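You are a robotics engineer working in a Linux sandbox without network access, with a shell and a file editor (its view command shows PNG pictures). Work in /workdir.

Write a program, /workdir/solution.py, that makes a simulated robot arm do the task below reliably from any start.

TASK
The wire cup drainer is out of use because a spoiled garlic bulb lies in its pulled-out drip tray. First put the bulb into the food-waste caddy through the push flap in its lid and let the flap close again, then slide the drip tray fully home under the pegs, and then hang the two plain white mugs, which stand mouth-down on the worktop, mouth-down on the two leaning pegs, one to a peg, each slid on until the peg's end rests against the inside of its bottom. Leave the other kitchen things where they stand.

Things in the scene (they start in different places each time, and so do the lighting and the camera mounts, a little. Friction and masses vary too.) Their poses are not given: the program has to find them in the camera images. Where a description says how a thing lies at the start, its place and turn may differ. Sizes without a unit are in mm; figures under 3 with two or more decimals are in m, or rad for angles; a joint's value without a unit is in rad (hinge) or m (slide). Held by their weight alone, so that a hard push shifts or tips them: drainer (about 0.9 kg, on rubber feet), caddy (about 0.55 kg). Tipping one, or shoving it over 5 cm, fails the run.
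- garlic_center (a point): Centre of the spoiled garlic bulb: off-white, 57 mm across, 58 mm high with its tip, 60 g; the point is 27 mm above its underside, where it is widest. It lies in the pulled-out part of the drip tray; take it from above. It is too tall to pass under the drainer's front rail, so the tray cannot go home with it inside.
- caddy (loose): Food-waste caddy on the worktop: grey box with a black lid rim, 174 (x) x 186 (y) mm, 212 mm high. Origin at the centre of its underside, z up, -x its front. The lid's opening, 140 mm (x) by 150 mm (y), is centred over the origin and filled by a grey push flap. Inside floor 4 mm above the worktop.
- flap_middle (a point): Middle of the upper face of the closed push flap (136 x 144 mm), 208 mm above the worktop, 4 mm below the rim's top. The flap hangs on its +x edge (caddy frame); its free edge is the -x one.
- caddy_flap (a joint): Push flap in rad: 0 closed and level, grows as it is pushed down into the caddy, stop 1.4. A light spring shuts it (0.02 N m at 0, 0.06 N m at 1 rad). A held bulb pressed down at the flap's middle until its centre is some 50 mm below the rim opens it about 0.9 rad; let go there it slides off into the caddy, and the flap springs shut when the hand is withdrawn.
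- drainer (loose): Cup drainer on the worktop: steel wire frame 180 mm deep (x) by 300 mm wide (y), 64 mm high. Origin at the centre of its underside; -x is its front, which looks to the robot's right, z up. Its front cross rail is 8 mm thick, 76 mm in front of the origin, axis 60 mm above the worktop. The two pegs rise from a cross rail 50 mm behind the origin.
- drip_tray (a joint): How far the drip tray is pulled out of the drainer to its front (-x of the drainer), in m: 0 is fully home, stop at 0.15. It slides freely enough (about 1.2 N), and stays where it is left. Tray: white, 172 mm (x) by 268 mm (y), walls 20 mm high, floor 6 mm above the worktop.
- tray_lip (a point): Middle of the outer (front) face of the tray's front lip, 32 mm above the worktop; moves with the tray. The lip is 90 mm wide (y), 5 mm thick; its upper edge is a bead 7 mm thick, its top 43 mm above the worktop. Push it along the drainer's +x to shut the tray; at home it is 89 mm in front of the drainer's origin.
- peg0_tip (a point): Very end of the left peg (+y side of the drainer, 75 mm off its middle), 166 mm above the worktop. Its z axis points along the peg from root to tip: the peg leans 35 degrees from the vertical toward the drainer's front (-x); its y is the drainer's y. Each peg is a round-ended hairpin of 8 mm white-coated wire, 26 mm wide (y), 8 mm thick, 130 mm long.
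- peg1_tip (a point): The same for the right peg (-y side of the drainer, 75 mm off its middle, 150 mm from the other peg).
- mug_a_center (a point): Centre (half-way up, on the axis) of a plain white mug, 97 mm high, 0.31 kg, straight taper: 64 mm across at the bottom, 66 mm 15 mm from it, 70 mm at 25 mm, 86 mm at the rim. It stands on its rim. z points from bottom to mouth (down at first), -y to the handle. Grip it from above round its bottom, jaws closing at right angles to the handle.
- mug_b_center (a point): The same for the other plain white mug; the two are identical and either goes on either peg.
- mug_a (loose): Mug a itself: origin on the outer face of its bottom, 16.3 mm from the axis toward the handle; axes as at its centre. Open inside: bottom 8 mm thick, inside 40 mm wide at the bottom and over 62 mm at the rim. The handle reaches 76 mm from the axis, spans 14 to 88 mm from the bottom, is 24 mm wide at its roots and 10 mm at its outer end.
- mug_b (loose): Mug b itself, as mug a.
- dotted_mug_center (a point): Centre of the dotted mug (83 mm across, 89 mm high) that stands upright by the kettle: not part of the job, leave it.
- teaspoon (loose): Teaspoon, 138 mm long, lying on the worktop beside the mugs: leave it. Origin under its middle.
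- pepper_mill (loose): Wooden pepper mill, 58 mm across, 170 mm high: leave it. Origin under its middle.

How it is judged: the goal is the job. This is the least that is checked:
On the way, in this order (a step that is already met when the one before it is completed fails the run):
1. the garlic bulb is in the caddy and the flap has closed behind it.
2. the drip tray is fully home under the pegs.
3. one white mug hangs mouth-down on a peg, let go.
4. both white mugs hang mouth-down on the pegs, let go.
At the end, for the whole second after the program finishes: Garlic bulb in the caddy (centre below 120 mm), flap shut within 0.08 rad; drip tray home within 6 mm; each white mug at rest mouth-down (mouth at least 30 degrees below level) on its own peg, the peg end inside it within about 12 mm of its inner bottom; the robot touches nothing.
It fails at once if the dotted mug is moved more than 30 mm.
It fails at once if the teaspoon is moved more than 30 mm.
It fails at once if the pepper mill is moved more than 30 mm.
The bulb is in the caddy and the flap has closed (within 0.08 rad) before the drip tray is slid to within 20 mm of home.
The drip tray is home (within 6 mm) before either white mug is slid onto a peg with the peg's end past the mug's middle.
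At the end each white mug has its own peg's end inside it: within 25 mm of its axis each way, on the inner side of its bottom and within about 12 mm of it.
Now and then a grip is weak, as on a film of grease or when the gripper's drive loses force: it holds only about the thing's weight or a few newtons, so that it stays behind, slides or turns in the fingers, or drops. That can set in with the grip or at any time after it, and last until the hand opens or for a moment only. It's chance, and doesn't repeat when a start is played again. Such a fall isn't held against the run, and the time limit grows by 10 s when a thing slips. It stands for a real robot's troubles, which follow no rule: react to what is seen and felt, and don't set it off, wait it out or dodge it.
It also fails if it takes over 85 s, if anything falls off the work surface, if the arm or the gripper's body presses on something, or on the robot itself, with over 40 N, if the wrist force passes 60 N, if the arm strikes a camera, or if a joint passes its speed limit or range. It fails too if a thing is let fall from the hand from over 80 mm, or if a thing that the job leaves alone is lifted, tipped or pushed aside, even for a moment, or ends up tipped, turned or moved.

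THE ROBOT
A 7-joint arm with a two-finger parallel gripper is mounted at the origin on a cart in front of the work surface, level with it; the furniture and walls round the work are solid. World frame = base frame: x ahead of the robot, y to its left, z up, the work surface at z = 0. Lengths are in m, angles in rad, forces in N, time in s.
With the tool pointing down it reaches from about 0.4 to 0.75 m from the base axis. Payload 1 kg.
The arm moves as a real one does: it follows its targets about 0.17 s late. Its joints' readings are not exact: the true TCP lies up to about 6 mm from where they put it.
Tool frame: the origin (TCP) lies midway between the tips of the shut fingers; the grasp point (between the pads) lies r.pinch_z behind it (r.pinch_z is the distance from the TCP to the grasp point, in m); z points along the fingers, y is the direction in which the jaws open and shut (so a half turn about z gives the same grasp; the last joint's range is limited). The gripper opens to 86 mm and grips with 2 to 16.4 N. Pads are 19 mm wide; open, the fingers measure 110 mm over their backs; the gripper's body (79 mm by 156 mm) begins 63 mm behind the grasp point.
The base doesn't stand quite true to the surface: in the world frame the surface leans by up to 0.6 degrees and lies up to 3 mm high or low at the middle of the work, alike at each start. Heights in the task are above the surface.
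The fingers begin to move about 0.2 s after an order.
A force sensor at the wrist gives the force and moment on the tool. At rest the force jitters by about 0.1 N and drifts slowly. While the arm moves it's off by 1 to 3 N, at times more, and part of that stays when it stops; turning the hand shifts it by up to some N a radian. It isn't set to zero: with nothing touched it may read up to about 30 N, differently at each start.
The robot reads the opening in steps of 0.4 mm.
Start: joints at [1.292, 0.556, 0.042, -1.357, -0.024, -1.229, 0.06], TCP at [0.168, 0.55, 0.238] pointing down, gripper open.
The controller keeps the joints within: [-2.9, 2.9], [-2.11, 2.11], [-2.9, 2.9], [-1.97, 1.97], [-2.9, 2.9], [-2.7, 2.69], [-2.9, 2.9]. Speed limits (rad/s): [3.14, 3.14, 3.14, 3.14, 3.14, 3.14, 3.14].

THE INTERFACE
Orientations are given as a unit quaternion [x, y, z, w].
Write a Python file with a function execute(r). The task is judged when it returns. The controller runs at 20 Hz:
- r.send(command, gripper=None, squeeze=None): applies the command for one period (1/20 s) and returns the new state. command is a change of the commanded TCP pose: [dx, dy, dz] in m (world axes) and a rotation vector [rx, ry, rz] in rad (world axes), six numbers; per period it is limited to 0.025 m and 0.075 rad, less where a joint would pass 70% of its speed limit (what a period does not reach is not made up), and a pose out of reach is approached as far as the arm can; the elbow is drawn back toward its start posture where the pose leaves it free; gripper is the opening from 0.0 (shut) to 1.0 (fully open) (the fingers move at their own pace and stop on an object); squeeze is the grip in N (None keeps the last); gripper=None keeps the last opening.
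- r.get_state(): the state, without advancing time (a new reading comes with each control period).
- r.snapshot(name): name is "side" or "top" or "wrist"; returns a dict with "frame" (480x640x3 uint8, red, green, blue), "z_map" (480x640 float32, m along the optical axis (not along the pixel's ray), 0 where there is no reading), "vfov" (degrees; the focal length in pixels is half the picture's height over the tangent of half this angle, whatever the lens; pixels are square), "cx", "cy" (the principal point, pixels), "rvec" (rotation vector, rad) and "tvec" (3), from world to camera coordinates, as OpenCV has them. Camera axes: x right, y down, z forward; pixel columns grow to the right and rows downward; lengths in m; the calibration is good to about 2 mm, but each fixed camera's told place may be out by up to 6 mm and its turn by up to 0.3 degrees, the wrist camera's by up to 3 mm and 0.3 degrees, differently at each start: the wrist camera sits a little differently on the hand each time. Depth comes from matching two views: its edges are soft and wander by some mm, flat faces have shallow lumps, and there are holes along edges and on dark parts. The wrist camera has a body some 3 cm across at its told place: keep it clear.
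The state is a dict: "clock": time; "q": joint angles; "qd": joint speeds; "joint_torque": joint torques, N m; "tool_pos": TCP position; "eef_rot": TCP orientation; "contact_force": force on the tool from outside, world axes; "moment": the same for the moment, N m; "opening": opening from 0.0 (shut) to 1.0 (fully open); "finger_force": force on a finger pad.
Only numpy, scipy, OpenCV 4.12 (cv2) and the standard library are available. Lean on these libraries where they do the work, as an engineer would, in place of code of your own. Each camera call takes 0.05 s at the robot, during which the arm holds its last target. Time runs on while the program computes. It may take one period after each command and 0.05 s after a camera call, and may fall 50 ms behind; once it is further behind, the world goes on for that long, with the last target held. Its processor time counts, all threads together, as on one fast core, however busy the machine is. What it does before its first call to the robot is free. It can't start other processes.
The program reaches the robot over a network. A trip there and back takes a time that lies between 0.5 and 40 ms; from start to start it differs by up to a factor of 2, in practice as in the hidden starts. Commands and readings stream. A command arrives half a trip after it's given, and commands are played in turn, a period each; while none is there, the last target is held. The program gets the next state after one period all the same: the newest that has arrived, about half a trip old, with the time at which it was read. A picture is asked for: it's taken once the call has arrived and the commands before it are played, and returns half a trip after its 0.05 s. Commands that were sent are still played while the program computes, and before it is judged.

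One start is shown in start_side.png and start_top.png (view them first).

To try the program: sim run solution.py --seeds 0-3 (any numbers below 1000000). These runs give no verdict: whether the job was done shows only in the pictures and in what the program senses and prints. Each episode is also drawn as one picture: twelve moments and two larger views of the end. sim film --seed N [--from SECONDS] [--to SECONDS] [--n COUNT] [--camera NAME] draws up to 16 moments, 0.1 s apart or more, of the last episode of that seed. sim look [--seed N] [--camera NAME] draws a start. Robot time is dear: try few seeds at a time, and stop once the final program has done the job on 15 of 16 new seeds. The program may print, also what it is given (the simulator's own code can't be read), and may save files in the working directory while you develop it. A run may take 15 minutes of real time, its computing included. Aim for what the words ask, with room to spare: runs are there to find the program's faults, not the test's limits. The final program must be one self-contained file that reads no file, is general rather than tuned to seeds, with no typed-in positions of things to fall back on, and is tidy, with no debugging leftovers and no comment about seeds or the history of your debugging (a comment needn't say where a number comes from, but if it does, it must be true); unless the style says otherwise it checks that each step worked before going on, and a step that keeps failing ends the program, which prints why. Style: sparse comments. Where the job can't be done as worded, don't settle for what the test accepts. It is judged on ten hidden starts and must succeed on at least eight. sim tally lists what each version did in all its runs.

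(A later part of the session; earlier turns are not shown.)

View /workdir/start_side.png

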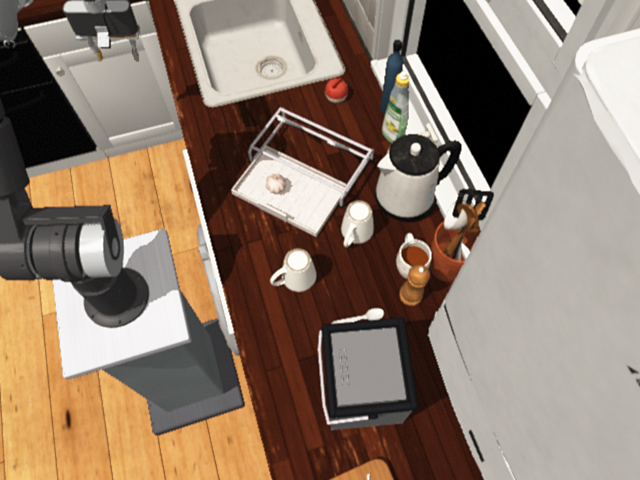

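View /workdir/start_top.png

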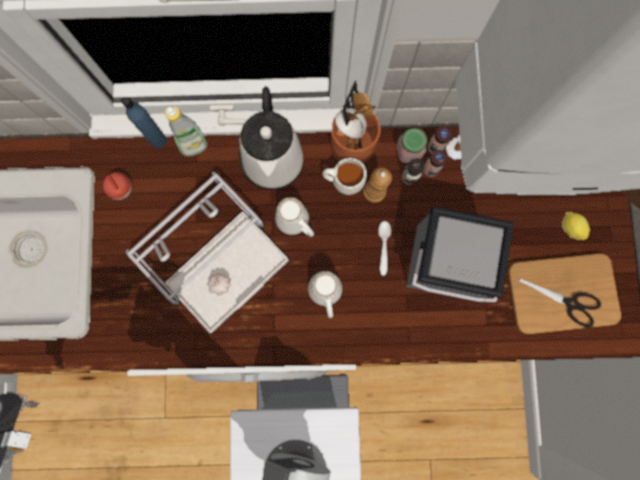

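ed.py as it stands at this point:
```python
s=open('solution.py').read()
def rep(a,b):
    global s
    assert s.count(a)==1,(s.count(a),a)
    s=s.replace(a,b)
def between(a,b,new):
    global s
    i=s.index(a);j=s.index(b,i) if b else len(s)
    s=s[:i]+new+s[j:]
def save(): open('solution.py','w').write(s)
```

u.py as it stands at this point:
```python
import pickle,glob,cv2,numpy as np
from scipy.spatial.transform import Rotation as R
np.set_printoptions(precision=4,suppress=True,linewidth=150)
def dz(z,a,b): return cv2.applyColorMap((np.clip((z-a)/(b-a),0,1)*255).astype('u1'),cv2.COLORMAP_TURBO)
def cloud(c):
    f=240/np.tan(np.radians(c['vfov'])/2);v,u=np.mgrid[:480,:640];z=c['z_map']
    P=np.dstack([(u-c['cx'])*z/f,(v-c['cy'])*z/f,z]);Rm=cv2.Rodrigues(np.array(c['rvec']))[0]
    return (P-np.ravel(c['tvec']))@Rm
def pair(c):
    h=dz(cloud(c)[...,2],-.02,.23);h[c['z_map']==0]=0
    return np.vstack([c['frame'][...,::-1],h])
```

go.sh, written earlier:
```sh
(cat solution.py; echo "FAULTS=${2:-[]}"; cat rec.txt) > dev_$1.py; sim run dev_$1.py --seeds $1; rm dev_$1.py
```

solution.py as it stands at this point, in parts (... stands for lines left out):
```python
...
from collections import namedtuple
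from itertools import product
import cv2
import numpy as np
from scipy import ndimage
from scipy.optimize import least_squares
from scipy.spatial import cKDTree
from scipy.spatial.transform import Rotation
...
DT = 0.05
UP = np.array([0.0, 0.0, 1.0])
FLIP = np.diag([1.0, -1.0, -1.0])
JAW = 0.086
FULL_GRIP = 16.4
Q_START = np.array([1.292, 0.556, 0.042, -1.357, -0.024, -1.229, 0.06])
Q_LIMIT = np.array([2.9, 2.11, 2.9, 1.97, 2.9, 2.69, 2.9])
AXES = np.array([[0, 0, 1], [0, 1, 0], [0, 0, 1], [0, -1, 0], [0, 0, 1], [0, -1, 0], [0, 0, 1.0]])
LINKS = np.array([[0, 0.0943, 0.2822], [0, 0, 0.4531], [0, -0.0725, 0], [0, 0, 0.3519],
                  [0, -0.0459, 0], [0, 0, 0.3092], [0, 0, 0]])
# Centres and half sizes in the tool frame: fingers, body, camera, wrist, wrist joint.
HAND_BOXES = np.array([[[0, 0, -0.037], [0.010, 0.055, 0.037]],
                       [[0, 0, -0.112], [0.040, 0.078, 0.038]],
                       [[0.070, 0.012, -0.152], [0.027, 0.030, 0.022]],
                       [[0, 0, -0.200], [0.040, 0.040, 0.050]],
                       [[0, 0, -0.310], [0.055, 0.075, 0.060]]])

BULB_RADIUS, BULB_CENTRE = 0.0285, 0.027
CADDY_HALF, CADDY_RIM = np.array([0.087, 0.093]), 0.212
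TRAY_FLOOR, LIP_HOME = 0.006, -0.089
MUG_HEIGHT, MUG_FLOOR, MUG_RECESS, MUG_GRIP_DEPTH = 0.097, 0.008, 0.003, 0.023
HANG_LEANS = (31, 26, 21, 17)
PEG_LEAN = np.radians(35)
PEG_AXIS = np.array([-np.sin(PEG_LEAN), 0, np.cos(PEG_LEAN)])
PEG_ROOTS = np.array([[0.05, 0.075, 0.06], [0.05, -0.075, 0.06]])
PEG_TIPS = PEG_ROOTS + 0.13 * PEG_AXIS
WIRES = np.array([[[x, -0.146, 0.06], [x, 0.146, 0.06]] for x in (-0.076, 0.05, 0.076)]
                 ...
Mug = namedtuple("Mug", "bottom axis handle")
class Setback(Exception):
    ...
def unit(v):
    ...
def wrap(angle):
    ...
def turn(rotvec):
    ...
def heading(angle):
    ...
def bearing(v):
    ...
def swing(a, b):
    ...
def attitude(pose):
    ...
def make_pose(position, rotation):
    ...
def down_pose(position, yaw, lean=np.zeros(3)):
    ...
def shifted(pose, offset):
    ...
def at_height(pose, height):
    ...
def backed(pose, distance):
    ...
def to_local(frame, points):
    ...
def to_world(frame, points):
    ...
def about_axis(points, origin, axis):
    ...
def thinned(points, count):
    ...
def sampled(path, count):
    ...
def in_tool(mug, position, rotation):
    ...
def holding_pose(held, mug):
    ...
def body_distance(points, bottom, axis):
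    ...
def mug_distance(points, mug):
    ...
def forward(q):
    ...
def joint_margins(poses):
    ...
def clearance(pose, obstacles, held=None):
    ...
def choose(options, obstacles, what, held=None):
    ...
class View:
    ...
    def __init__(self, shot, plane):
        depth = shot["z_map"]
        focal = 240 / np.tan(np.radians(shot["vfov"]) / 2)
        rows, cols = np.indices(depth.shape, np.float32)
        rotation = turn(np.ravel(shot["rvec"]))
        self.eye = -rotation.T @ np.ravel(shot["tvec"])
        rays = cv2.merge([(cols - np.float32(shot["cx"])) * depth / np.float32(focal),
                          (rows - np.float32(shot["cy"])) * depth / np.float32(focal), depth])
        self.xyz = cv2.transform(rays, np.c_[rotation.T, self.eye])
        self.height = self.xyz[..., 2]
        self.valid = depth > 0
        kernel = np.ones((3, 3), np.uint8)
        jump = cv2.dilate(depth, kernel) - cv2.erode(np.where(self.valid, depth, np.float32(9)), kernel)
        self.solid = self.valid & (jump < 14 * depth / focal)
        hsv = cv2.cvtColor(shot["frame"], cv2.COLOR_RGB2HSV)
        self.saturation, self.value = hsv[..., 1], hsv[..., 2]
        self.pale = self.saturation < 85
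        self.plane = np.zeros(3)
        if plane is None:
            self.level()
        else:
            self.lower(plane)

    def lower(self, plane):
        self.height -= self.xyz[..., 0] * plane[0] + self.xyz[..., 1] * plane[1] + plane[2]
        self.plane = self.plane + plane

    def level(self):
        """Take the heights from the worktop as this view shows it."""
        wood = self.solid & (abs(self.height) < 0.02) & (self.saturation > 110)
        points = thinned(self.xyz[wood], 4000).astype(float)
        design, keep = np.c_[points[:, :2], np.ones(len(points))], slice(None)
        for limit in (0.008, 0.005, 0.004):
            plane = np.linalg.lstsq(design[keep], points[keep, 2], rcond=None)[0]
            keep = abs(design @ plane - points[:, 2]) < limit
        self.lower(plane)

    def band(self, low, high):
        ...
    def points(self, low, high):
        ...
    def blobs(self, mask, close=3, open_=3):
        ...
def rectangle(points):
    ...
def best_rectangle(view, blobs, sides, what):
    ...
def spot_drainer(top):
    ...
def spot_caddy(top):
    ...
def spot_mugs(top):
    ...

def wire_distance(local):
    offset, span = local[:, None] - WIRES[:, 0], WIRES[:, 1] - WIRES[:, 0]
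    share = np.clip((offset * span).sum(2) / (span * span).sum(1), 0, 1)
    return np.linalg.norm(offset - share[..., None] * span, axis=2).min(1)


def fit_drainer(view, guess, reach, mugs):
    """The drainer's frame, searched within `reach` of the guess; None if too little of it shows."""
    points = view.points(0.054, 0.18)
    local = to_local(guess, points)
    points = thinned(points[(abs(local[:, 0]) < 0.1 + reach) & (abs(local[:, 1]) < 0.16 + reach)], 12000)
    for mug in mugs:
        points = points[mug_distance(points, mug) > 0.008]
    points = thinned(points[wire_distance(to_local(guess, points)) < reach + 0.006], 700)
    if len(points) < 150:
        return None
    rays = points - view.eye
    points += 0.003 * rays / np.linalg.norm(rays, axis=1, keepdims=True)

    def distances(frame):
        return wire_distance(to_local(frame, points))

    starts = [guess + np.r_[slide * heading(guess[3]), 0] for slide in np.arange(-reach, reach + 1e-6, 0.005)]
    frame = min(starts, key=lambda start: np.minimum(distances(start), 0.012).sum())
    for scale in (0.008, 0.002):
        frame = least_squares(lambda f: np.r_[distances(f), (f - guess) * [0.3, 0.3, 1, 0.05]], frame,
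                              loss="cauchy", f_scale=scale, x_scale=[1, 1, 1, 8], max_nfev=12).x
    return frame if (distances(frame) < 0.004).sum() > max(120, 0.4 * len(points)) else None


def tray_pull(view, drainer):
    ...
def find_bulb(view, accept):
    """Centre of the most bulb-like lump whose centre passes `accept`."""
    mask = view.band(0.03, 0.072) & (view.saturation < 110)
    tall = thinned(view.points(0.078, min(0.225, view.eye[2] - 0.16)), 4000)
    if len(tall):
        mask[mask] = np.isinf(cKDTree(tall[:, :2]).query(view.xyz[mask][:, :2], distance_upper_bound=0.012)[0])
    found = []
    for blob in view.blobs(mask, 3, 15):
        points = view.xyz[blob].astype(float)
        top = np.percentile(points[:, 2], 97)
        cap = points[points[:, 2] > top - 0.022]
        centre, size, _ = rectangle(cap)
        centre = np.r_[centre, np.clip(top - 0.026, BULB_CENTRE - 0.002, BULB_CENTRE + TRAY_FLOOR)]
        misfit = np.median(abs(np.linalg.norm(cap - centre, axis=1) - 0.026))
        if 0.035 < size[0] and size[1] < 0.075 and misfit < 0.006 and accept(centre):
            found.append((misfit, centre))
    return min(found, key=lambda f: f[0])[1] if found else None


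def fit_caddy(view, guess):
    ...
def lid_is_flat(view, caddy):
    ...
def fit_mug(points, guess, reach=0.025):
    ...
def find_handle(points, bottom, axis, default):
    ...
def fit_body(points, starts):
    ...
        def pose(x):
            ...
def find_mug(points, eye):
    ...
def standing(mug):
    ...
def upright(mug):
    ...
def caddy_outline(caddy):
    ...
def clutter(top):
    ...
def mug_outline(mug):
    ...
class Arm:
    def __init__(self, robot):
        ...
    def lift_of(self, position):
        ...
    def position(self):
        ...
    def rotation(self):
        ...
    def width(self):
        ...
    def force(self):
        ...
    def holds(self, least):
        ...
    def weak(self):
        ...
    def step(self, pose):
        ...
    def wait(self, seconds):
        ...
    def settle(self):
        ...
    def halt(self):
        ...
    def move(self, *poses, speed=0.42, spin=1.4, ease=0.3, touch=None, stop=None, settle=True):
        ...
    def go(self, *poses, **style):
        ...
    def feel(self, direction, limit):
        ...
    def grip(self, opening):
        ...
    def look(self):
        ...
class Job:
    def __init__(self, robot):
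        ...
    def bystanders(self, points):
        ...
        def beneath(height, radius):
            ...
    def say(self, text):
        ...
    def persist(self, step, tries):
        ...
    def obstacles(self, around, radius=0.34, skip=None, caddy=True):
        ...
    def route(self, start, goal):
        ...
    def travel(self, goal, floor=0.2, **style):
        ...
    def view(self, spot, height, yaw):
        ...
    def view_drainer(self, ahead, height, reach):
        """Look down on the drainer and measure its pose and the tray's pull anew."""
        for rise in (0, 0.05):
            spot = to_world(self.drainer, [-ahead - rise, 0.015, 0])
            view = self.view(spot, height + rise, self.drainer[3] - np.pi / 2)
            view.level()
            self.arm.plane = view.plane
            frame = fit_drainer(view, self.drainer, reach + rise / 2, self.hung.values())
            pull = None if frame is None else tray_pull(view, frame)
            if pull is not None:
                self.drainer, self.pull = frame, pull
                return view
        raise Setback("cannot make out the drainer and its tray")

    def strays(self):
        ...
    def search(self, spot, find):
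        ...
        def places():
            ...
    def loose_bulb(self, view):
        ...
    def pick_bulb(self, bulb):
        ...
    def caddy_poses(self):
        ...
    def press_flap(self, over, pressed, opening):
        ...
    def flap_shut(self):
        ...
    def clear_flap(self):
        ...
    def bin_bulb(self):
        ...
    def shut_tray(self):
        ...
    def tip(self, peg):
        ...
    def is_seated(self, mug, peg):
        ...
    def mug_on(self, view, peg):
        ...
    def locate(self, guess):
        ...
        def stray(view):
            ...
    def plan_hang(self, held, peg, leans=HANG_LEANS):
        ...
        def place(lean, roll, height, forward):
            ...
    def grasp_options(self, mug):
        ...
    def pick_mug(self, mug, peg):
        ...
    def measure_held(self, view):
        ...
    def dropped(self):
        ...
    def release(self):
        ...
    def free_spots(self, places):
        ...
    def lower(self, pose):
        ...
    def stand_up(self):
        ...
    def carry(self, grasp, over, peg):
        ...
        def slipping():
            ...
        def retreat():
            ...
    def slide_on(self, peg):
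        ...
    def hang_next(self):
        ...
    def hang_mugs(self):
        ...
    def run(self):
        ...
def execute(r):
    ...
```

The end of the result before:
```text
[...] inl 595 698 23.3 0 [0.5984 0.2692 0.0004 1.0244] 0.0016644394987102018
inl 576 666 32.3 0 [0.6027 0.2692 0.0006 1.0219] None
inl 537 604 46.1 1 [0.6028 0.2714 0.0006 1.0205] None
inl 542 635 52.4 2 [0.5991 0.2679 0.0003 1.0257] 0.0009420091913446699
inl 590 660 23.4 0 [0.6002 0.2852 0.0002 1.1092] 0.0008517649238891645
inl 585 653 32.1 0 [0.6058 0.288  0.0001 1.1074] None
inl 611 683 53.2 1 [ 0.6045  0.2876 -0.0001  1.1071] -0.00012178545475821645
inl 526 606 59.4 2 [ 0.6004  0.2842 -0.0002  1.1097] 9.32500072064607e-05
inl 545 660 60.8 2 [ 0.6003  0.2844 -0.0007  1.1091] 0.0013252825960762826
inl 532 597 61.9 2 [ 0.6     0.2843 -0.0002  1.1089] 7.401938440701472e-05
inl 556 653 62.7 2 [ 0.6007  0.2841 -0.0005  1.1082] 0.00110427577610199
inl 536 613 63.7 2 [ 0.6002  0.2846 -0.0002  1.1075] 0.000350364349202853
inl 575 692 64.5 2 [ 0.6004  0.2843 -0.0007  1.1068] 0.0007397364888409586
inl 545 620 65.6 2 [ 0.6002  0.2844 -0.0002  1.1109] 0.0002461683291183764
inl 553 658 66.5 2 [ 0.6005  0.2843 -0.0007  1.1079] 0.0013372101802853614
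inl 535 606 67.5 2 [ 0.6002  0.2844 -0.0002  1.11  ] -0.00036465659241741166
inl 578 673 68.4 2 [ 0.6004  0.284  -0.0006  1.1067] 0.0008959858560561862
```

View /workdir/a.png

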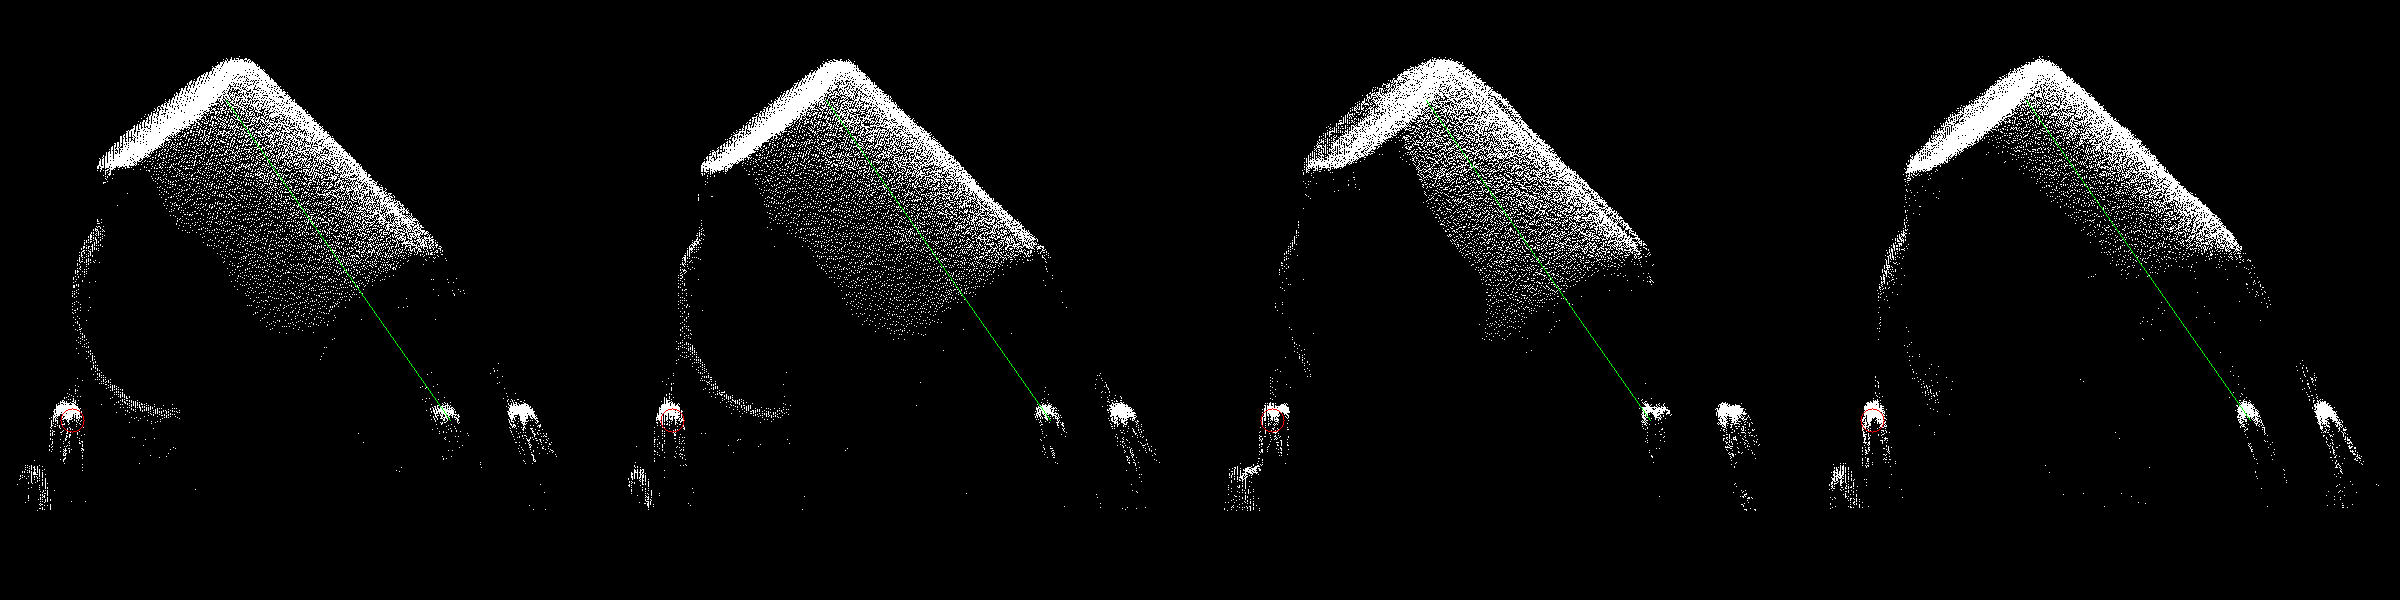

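```bash
cd /workdir; python3 - <<'E'
from ed import *
import ed,re
rep("BULB_RADIUS, BULB_CENTRE = 0.0285, 0.027","BULB_CENTRE = 0.027")
rep('''    def lower(self, plane):''','''    def subtract(self, plane):''')
ed.s=ed.s.replace("self.lower(plane)","self.subtract(plane)")
save()
for n in set(re.findall(r"def (\w+)",ed.s)+re.findall(r"\b[A-Z_]{3,}\b",ed.s)):
    if len(re.findall(r"\b%s\b"%n,ed.s))<2: print("once:",n)
E
grep -n "print\|#" solution.py; awk 'length>120' solution.py; md5sum solution.py; sim run solution.py --seeds 200-207 | grep -v "drawn\|printed"
```

```text
once: execute
once: MORPH_ELLIPSE
once: MORPH_OPEN
once: TCP
once: MORPH_CLOSE
29:# Centres and half sizes in the tool frame: fingers, body, camera, wrist, wrist joint.
50:# bottom: centre of the outer bottom face; axis: from the mouth to the bottom.
58:# ---------------------------------------------------------------- geometry
227:# ---------------------------------------------------------------- vision
535:# ---------------------------------------------------------------- motion
592:            # The controller has dropped part of the motion, so order the rest again.
653:# ---------------------------------------------------------------- the job
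687:        print(f"{self.arm.state['clock']:5.1f} s  {text}")
780:    # ------------------------------------------------------------ bulb
889:    # ------------------------------------------------------------ tray
920:    # ------------------------------------------------------------ mugs
958:        # The top camera shows handles too poorly to have kept them out of the fixed things.
1226:        print(f"Stopped: {setback}")
24efaa870fdd64db2da11885759b547a  solution.py
seed 200: ran (53.53 s, 0.18 s of it while the program computed)
  peaks (forces smoothed over 0.04 s; joint_speed as a share of its limit): {'wrist_N': 10.87, 'joint_speed': 0.65}
     13.3 s  the bulb is in the caddy and the flap is shut
     22.4 s  the tray is home
     35.8 s  a mug hangs on peg 1
     50.6 s  a mug hangs on peg 0
     52.1 s  peg 0 ends 1 mm from its mug's inner bottom, 17 mm off the axis
     52.1 s  peg 1 ends 0 mm from its mug's inner bottom, 15 mm off the axis
     52.1 s  done, with the tray out by 1 mm
seed 201: ran (65.74 s, 0.13 s of it while the program computed)
  peaks (forces smoothed over 0.04 s; joint_speed as a share of its limit): {'wrist_N': 7.72, 'joint_speed': 0.49}
     14.1 s  the bulb is in the caddy and the flap is shut
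     22.8 s  the tray is home
     28.8 s  setback: the mug slipped as it was lifted
     35.7 s  setback: the mug slipped as it was lifted
     49.4 s  a mug hangs on peg 1
     62.0 s  a mug hangs on peg 0
     64.4 s  peg 0 ends 1 mm from its mug's inner bottom, 16 mm off the axis
     64.4 s  peg 1 ends 0 mm from its mug's inner bottom, 16 mm off the axis
     64.4 s  done, with the tray out by 1 mm
seed 202: ran (11.57 s, 0.12 s of it while the program computed)
  peaks (forces smoothed over 0.04 s; joint_speed as a share of its limit): {'wrist_N': 2.01, 'joint_speed': 0.4}
      4.5 s  setback: the bulb is nowhere in sight
      6.3 s  setback: the bulb is nowhere in sight
      8.0 s  setback: the bulb is nowhere in sight
      9.8 s  setback: the bulb is nowhere in sight
    Stopped: bin_bulb keeps failing: the bulb is nowhere in sight
seed 203: ran (52.83 s, 0.14 s of it while the program computed)
  peaks (forces smoothed over 0.04 s; joint_speed as a share of its limit): {'wrist_N': 7.68, 'joint_speed': 0.53}
     14.2 s  the bulb is in the caddy and the flap is shut
     23.8 s  the tray is home
     35.8 s  a mug hangs on peg 1
     48.6 s  a mug hangs on peg 0
     51.5 s  peg 0 ends 0 mm from its mug's inner bottom, 17 mm off the axis
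     51.5 s  peg 1 ends 0 mm from its mug's inner bottom, 16 mm off the axis
     51.5 s  done, with the tray out by 0 mm
seed 204: ran (51.88 s, 0.13 s of it while the program computed)
  peaks (forces smoothed over 0.04 s; joint_speed as a share of its limit): {'wrist_N': 8.28, 'joint_speed': 0.53}
     13.7 s  the bulb is in the caddy and the flap is shut
     23.0 s  the tray is home
     35.2 s  a mug hangs on peg 1
     48.2 s  a mug hangs on peg 0
     50.5 s  peg 0 ends 1 mm from its mug's inner bottom, 18 mm off the axis
     50.5 s  peg 1 ends 0 mm from its mug's inner bottom, 17 mm off the axis
     50.5 s  done, with the tray out by 1 mm
seed 205: ran (52.33 s, 0.14 s of it while the program computed)
  peaks (forces smoothed over 0.04 s; joint_speed as a share of its limit): {'wrist_N': 4.4, 'joint_speed': 0.59}
     12.9 s  the bulb is in the caddy and the flap is shut
     21.7 s  the tray is home
     34.7 s  a mug hangs on peg 1
     48.6 s  a mug hangs on peg 0
     50.9 s  peg 0 ends 1 mm from its mug's inner bottom, 17 mm off the axis
     50.9 s  peg 1 ends 0 mm from its mug's inner bottom, 16 mm off the axis
     50.9 s  done, with the tray out by 1 mm
seed 206: ran (57.33 s, 0.14 s of it while the program computed)
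  peaks (forces smoothed over 0.04 s; joint_speed as a share of its limit): {'wrist_N': 8.06, 'joint_speed': 0.53}
     14.1 s  the bulb is in the caddy and the flap is shut
     23.6 s  the tray is home
     29.7 s  setback: the mug slipped as it was lifted
     42.0 s  a mug hangs on peg 1
     53.6 s  a mug hangs on peg 0
     56.0 s  peg 0 ends 0 mm from its mug's inner bottom, 17 mm off the axis
     56.0 s  peg 1 ends 0 mm from its mug's inner bottom, 15 mm off the axis
     56.0 s  done, with the tray out by 1 mm
seed 207: ran (60.83 s, 0.23 s of it while the program computed)
  peaks (forces smoothed over 0.04 s; joint_speed as a share of its limit): {'wrist_N': 11.84, 'joint_speed': 0.52}
     14.1 s  the bulb is in the caddy and the flap is shut
     23.4 s  the tray is home
     29.2 s  setback: the mug slipped as it was lifted
     42.6 s  a mug hangs on peg 1
     56.5 s  a mug hangs on peg 0
     59.4 s  peg 0 ends 0 mm from its mug's inner bottom, 18 mm off the axis
     59.4 s  peg 1 ends 0 mm from its mug's inner bottom, 17 mm off the axis
     59.4 s  done, with the tray out by 1 mm
8 run
```

```bash
cd /workdir; sh go.sh 202 | tail -4 ; f=$(ls -t data/r_* | head -1); cat > t5.py <<'E'
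from u import *
import solution as S,sys
src=open('solution.py').read().replace("        if 0.035 < size[0] and size[1] < 0.075","        print(centre,size,misfit,top,accept(centre))\n        if 0.035 < size[0] and size[1] < 0.075")
N={};exec(src,N)
d=pickle.load(open(sys.argv[1],'rb'))
class Rb:
    def get_state(s): return d['log'][0]
    def snapshot(s,n): return d['shots'][n=='side']
j=N['Job'](Rb());ims=[]
for s in [s for s in d['shots'] if s['name']=='wrist'][:3]:
    v=N['View'](s,None);j.drainer=N['fit_drainer'](v,j.drainer,.04,[]);print(j.drainer,j.loose_bulb(v));ims.append(pair(s))
cv2.imwrite('a.png',np.hstack(ims))
E
python3 t5.py $f
```

View /workdir/a.png

```text
    Stopped: bin_bulb keeps failing: the bulb is nowhere in sight
    data/r_3262489842.pkl
seed 202 drawn, picture: /workdir/pics/film_48_202.png
1 run
[0.6452 0.3806 0.033 ] [0.0136 0.0202] 0.0040424687072254835 0.06433056265115739 False
[0.4211 0.1039 0.025 ] [0.0472 0.0494] 0.003186306009159468 0.04962402552366257 False
[ 0.4853  0.3427 -0.0006  1.3132] None
[0.6033 0.2268 0.033 ] [0.0111 0.0214] 0.0046669643365721165 0.06426022574305534 False
[0.3696 0.4541 0.033 ] [0.0132 0.0288] 0.0049251055400975855 0.06421377144753933 False
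[0.3303 0.2994 0.033 ] [0.0142 0.0289] 0.00481255033366737 0.06392195969820022 False
[0.4223 0.0989 0.025 ] [0.0485 0.0508] 0.0031992916595900388 0.05031814500689506 False
[0.4853 0.3409 0.0002 1.3155] None
[0.6021 0.3895 0.033 ] [0.0071 0.0132] 0.004284802406471465 0.06469791553914547 False
[0.6039 0.2271 0.033 ] [0.0105 0.0173] 0.0034718084681313634 0.06369608655571937 False
[0.3704 0.4524 0.033 ] [0.0153 0.0314] 0.0049736325435659305 0.06440339736640453 False
[0.4289 0.1038 0.025 ] [0.0378 0.0607] 0.005601069377417984 0.050321828573942184 False
[0.4851 0.3411 0.     1.3119] None
```

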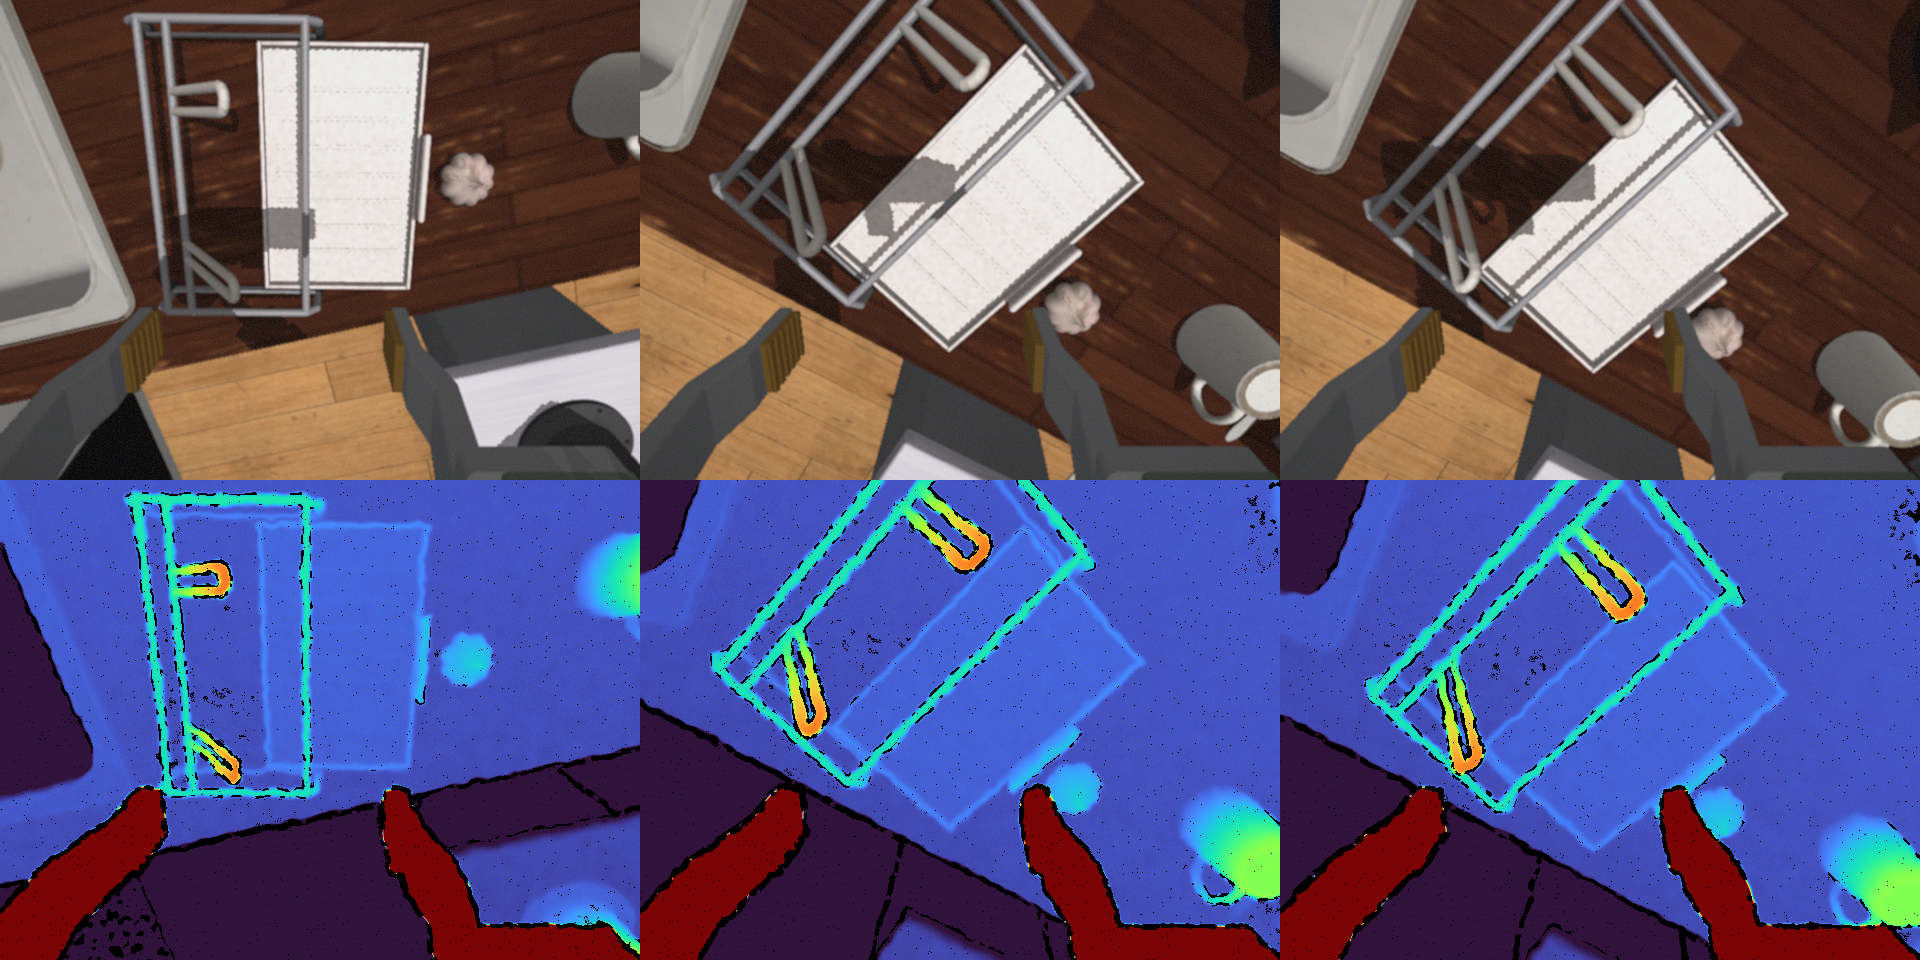

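```bash
cd /workdir; time (seq 300 347 | xargs -P4 -I{} sim look --seed {} --camera top > looks.txt); head -3 looks.txt; python3 - <<'E'
import cv2,numpy as np,re
fs=sorted(re.findall(r'/\S+png',open('looks.txt').read()));print(len(fs),cv2.imread(fs[0]).shape)
ims=[]
for f in fs:
    im=cv2.resize(cv2.imread(f),(640,480))[130:380,80:560];im=cv2.resize(im,(400,208));cv2.putText(im,f[-12:-4],(2,14),0,.5,(0,255,0));ims.append(im)
for k,n in((0,'a'),(24,'b')): cv2.imwrite(n+'.png',np.vstack([np.hstack(ims[i:i+4]) for i in range(k,k+24,4)]))
E
```

View /workdir/a.png

View /workdir/b.png

```text
picture: /workdir/pics/look_3.png
picture: /workdir/pics/look_4.png
picture: /workdir/pics/look_2.png
48 (480, 640, 3)

real	1m23.169s
user	0m1.927s
sys	0m0.433s
```

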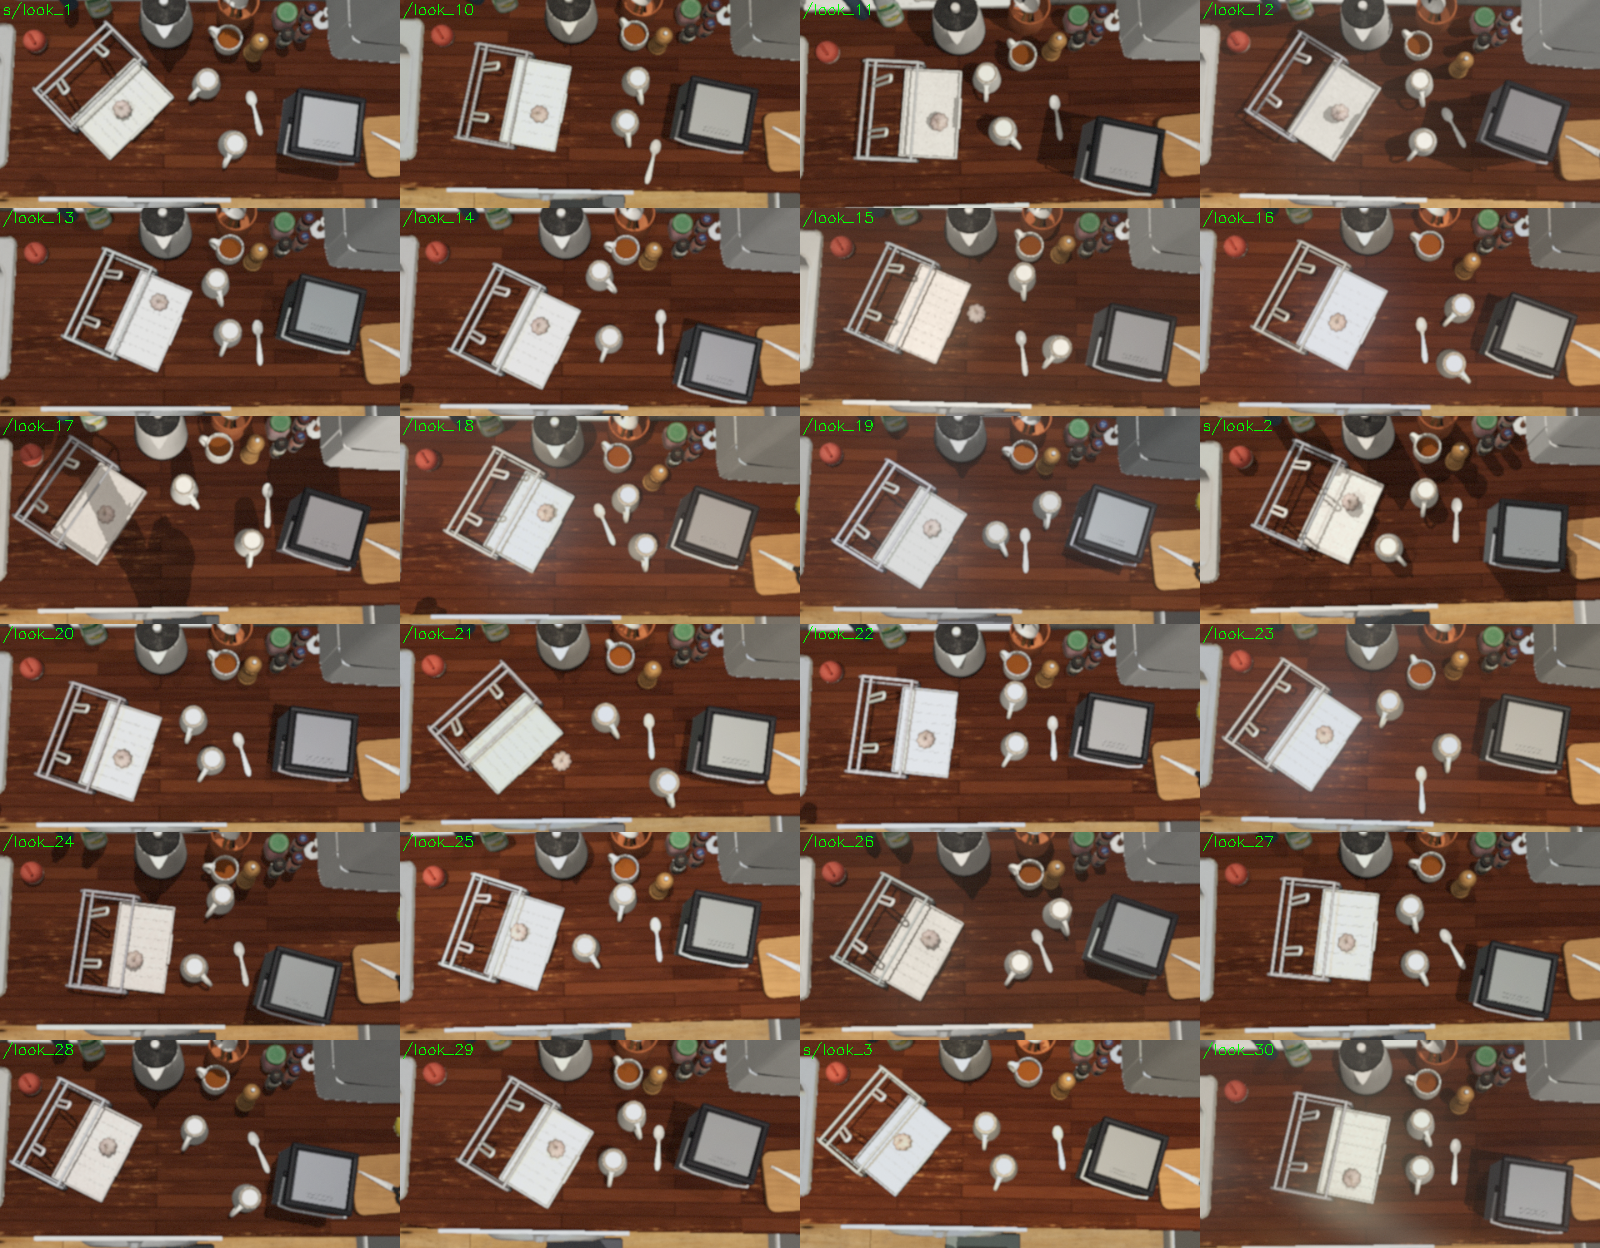

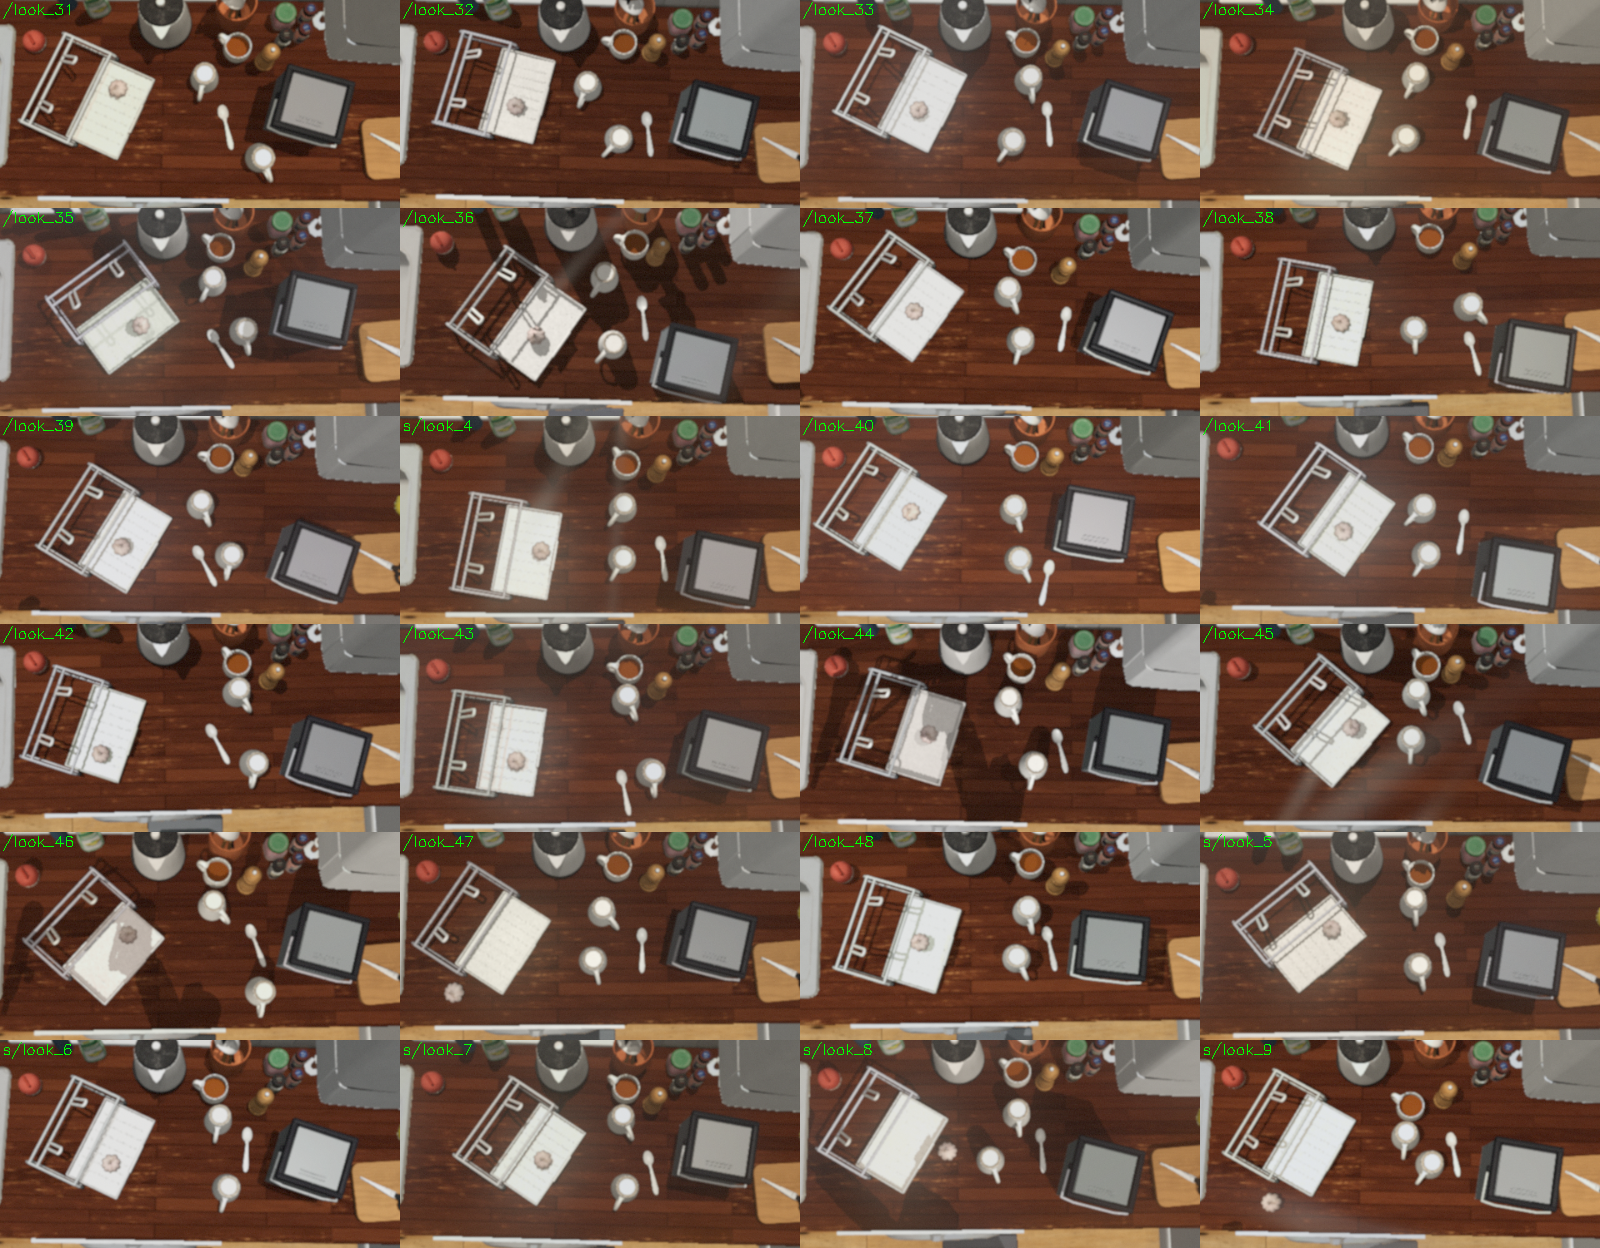

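```bash
cd /workdir; seq 300 347 | xargs -P4 -I{} sh -c 'echo {} $(sim look --seed {} --camera top)' > looks2.txt; python3 - <<'E'
import cv2,numpy as np
m={int(l.split()[0]):cv2.imread(l.split()[-1]).astype(float) for l in open('looks2.txt')}
for k in (15,21,47,8,9,11,2,17,30,35,36,45,46,24,31,23):
    im=cv2.imread(f'pics/look_{k}.png');print(k,min(m,key=lambda s:abs(m[s]-im).mean()))
E
```

```text
15 314
21 320
47 346
8 307
9 308
11 310
2 301
17 316
30 329
35 334
36 335
45 344
46 345
24 323
31 330
23 322
```

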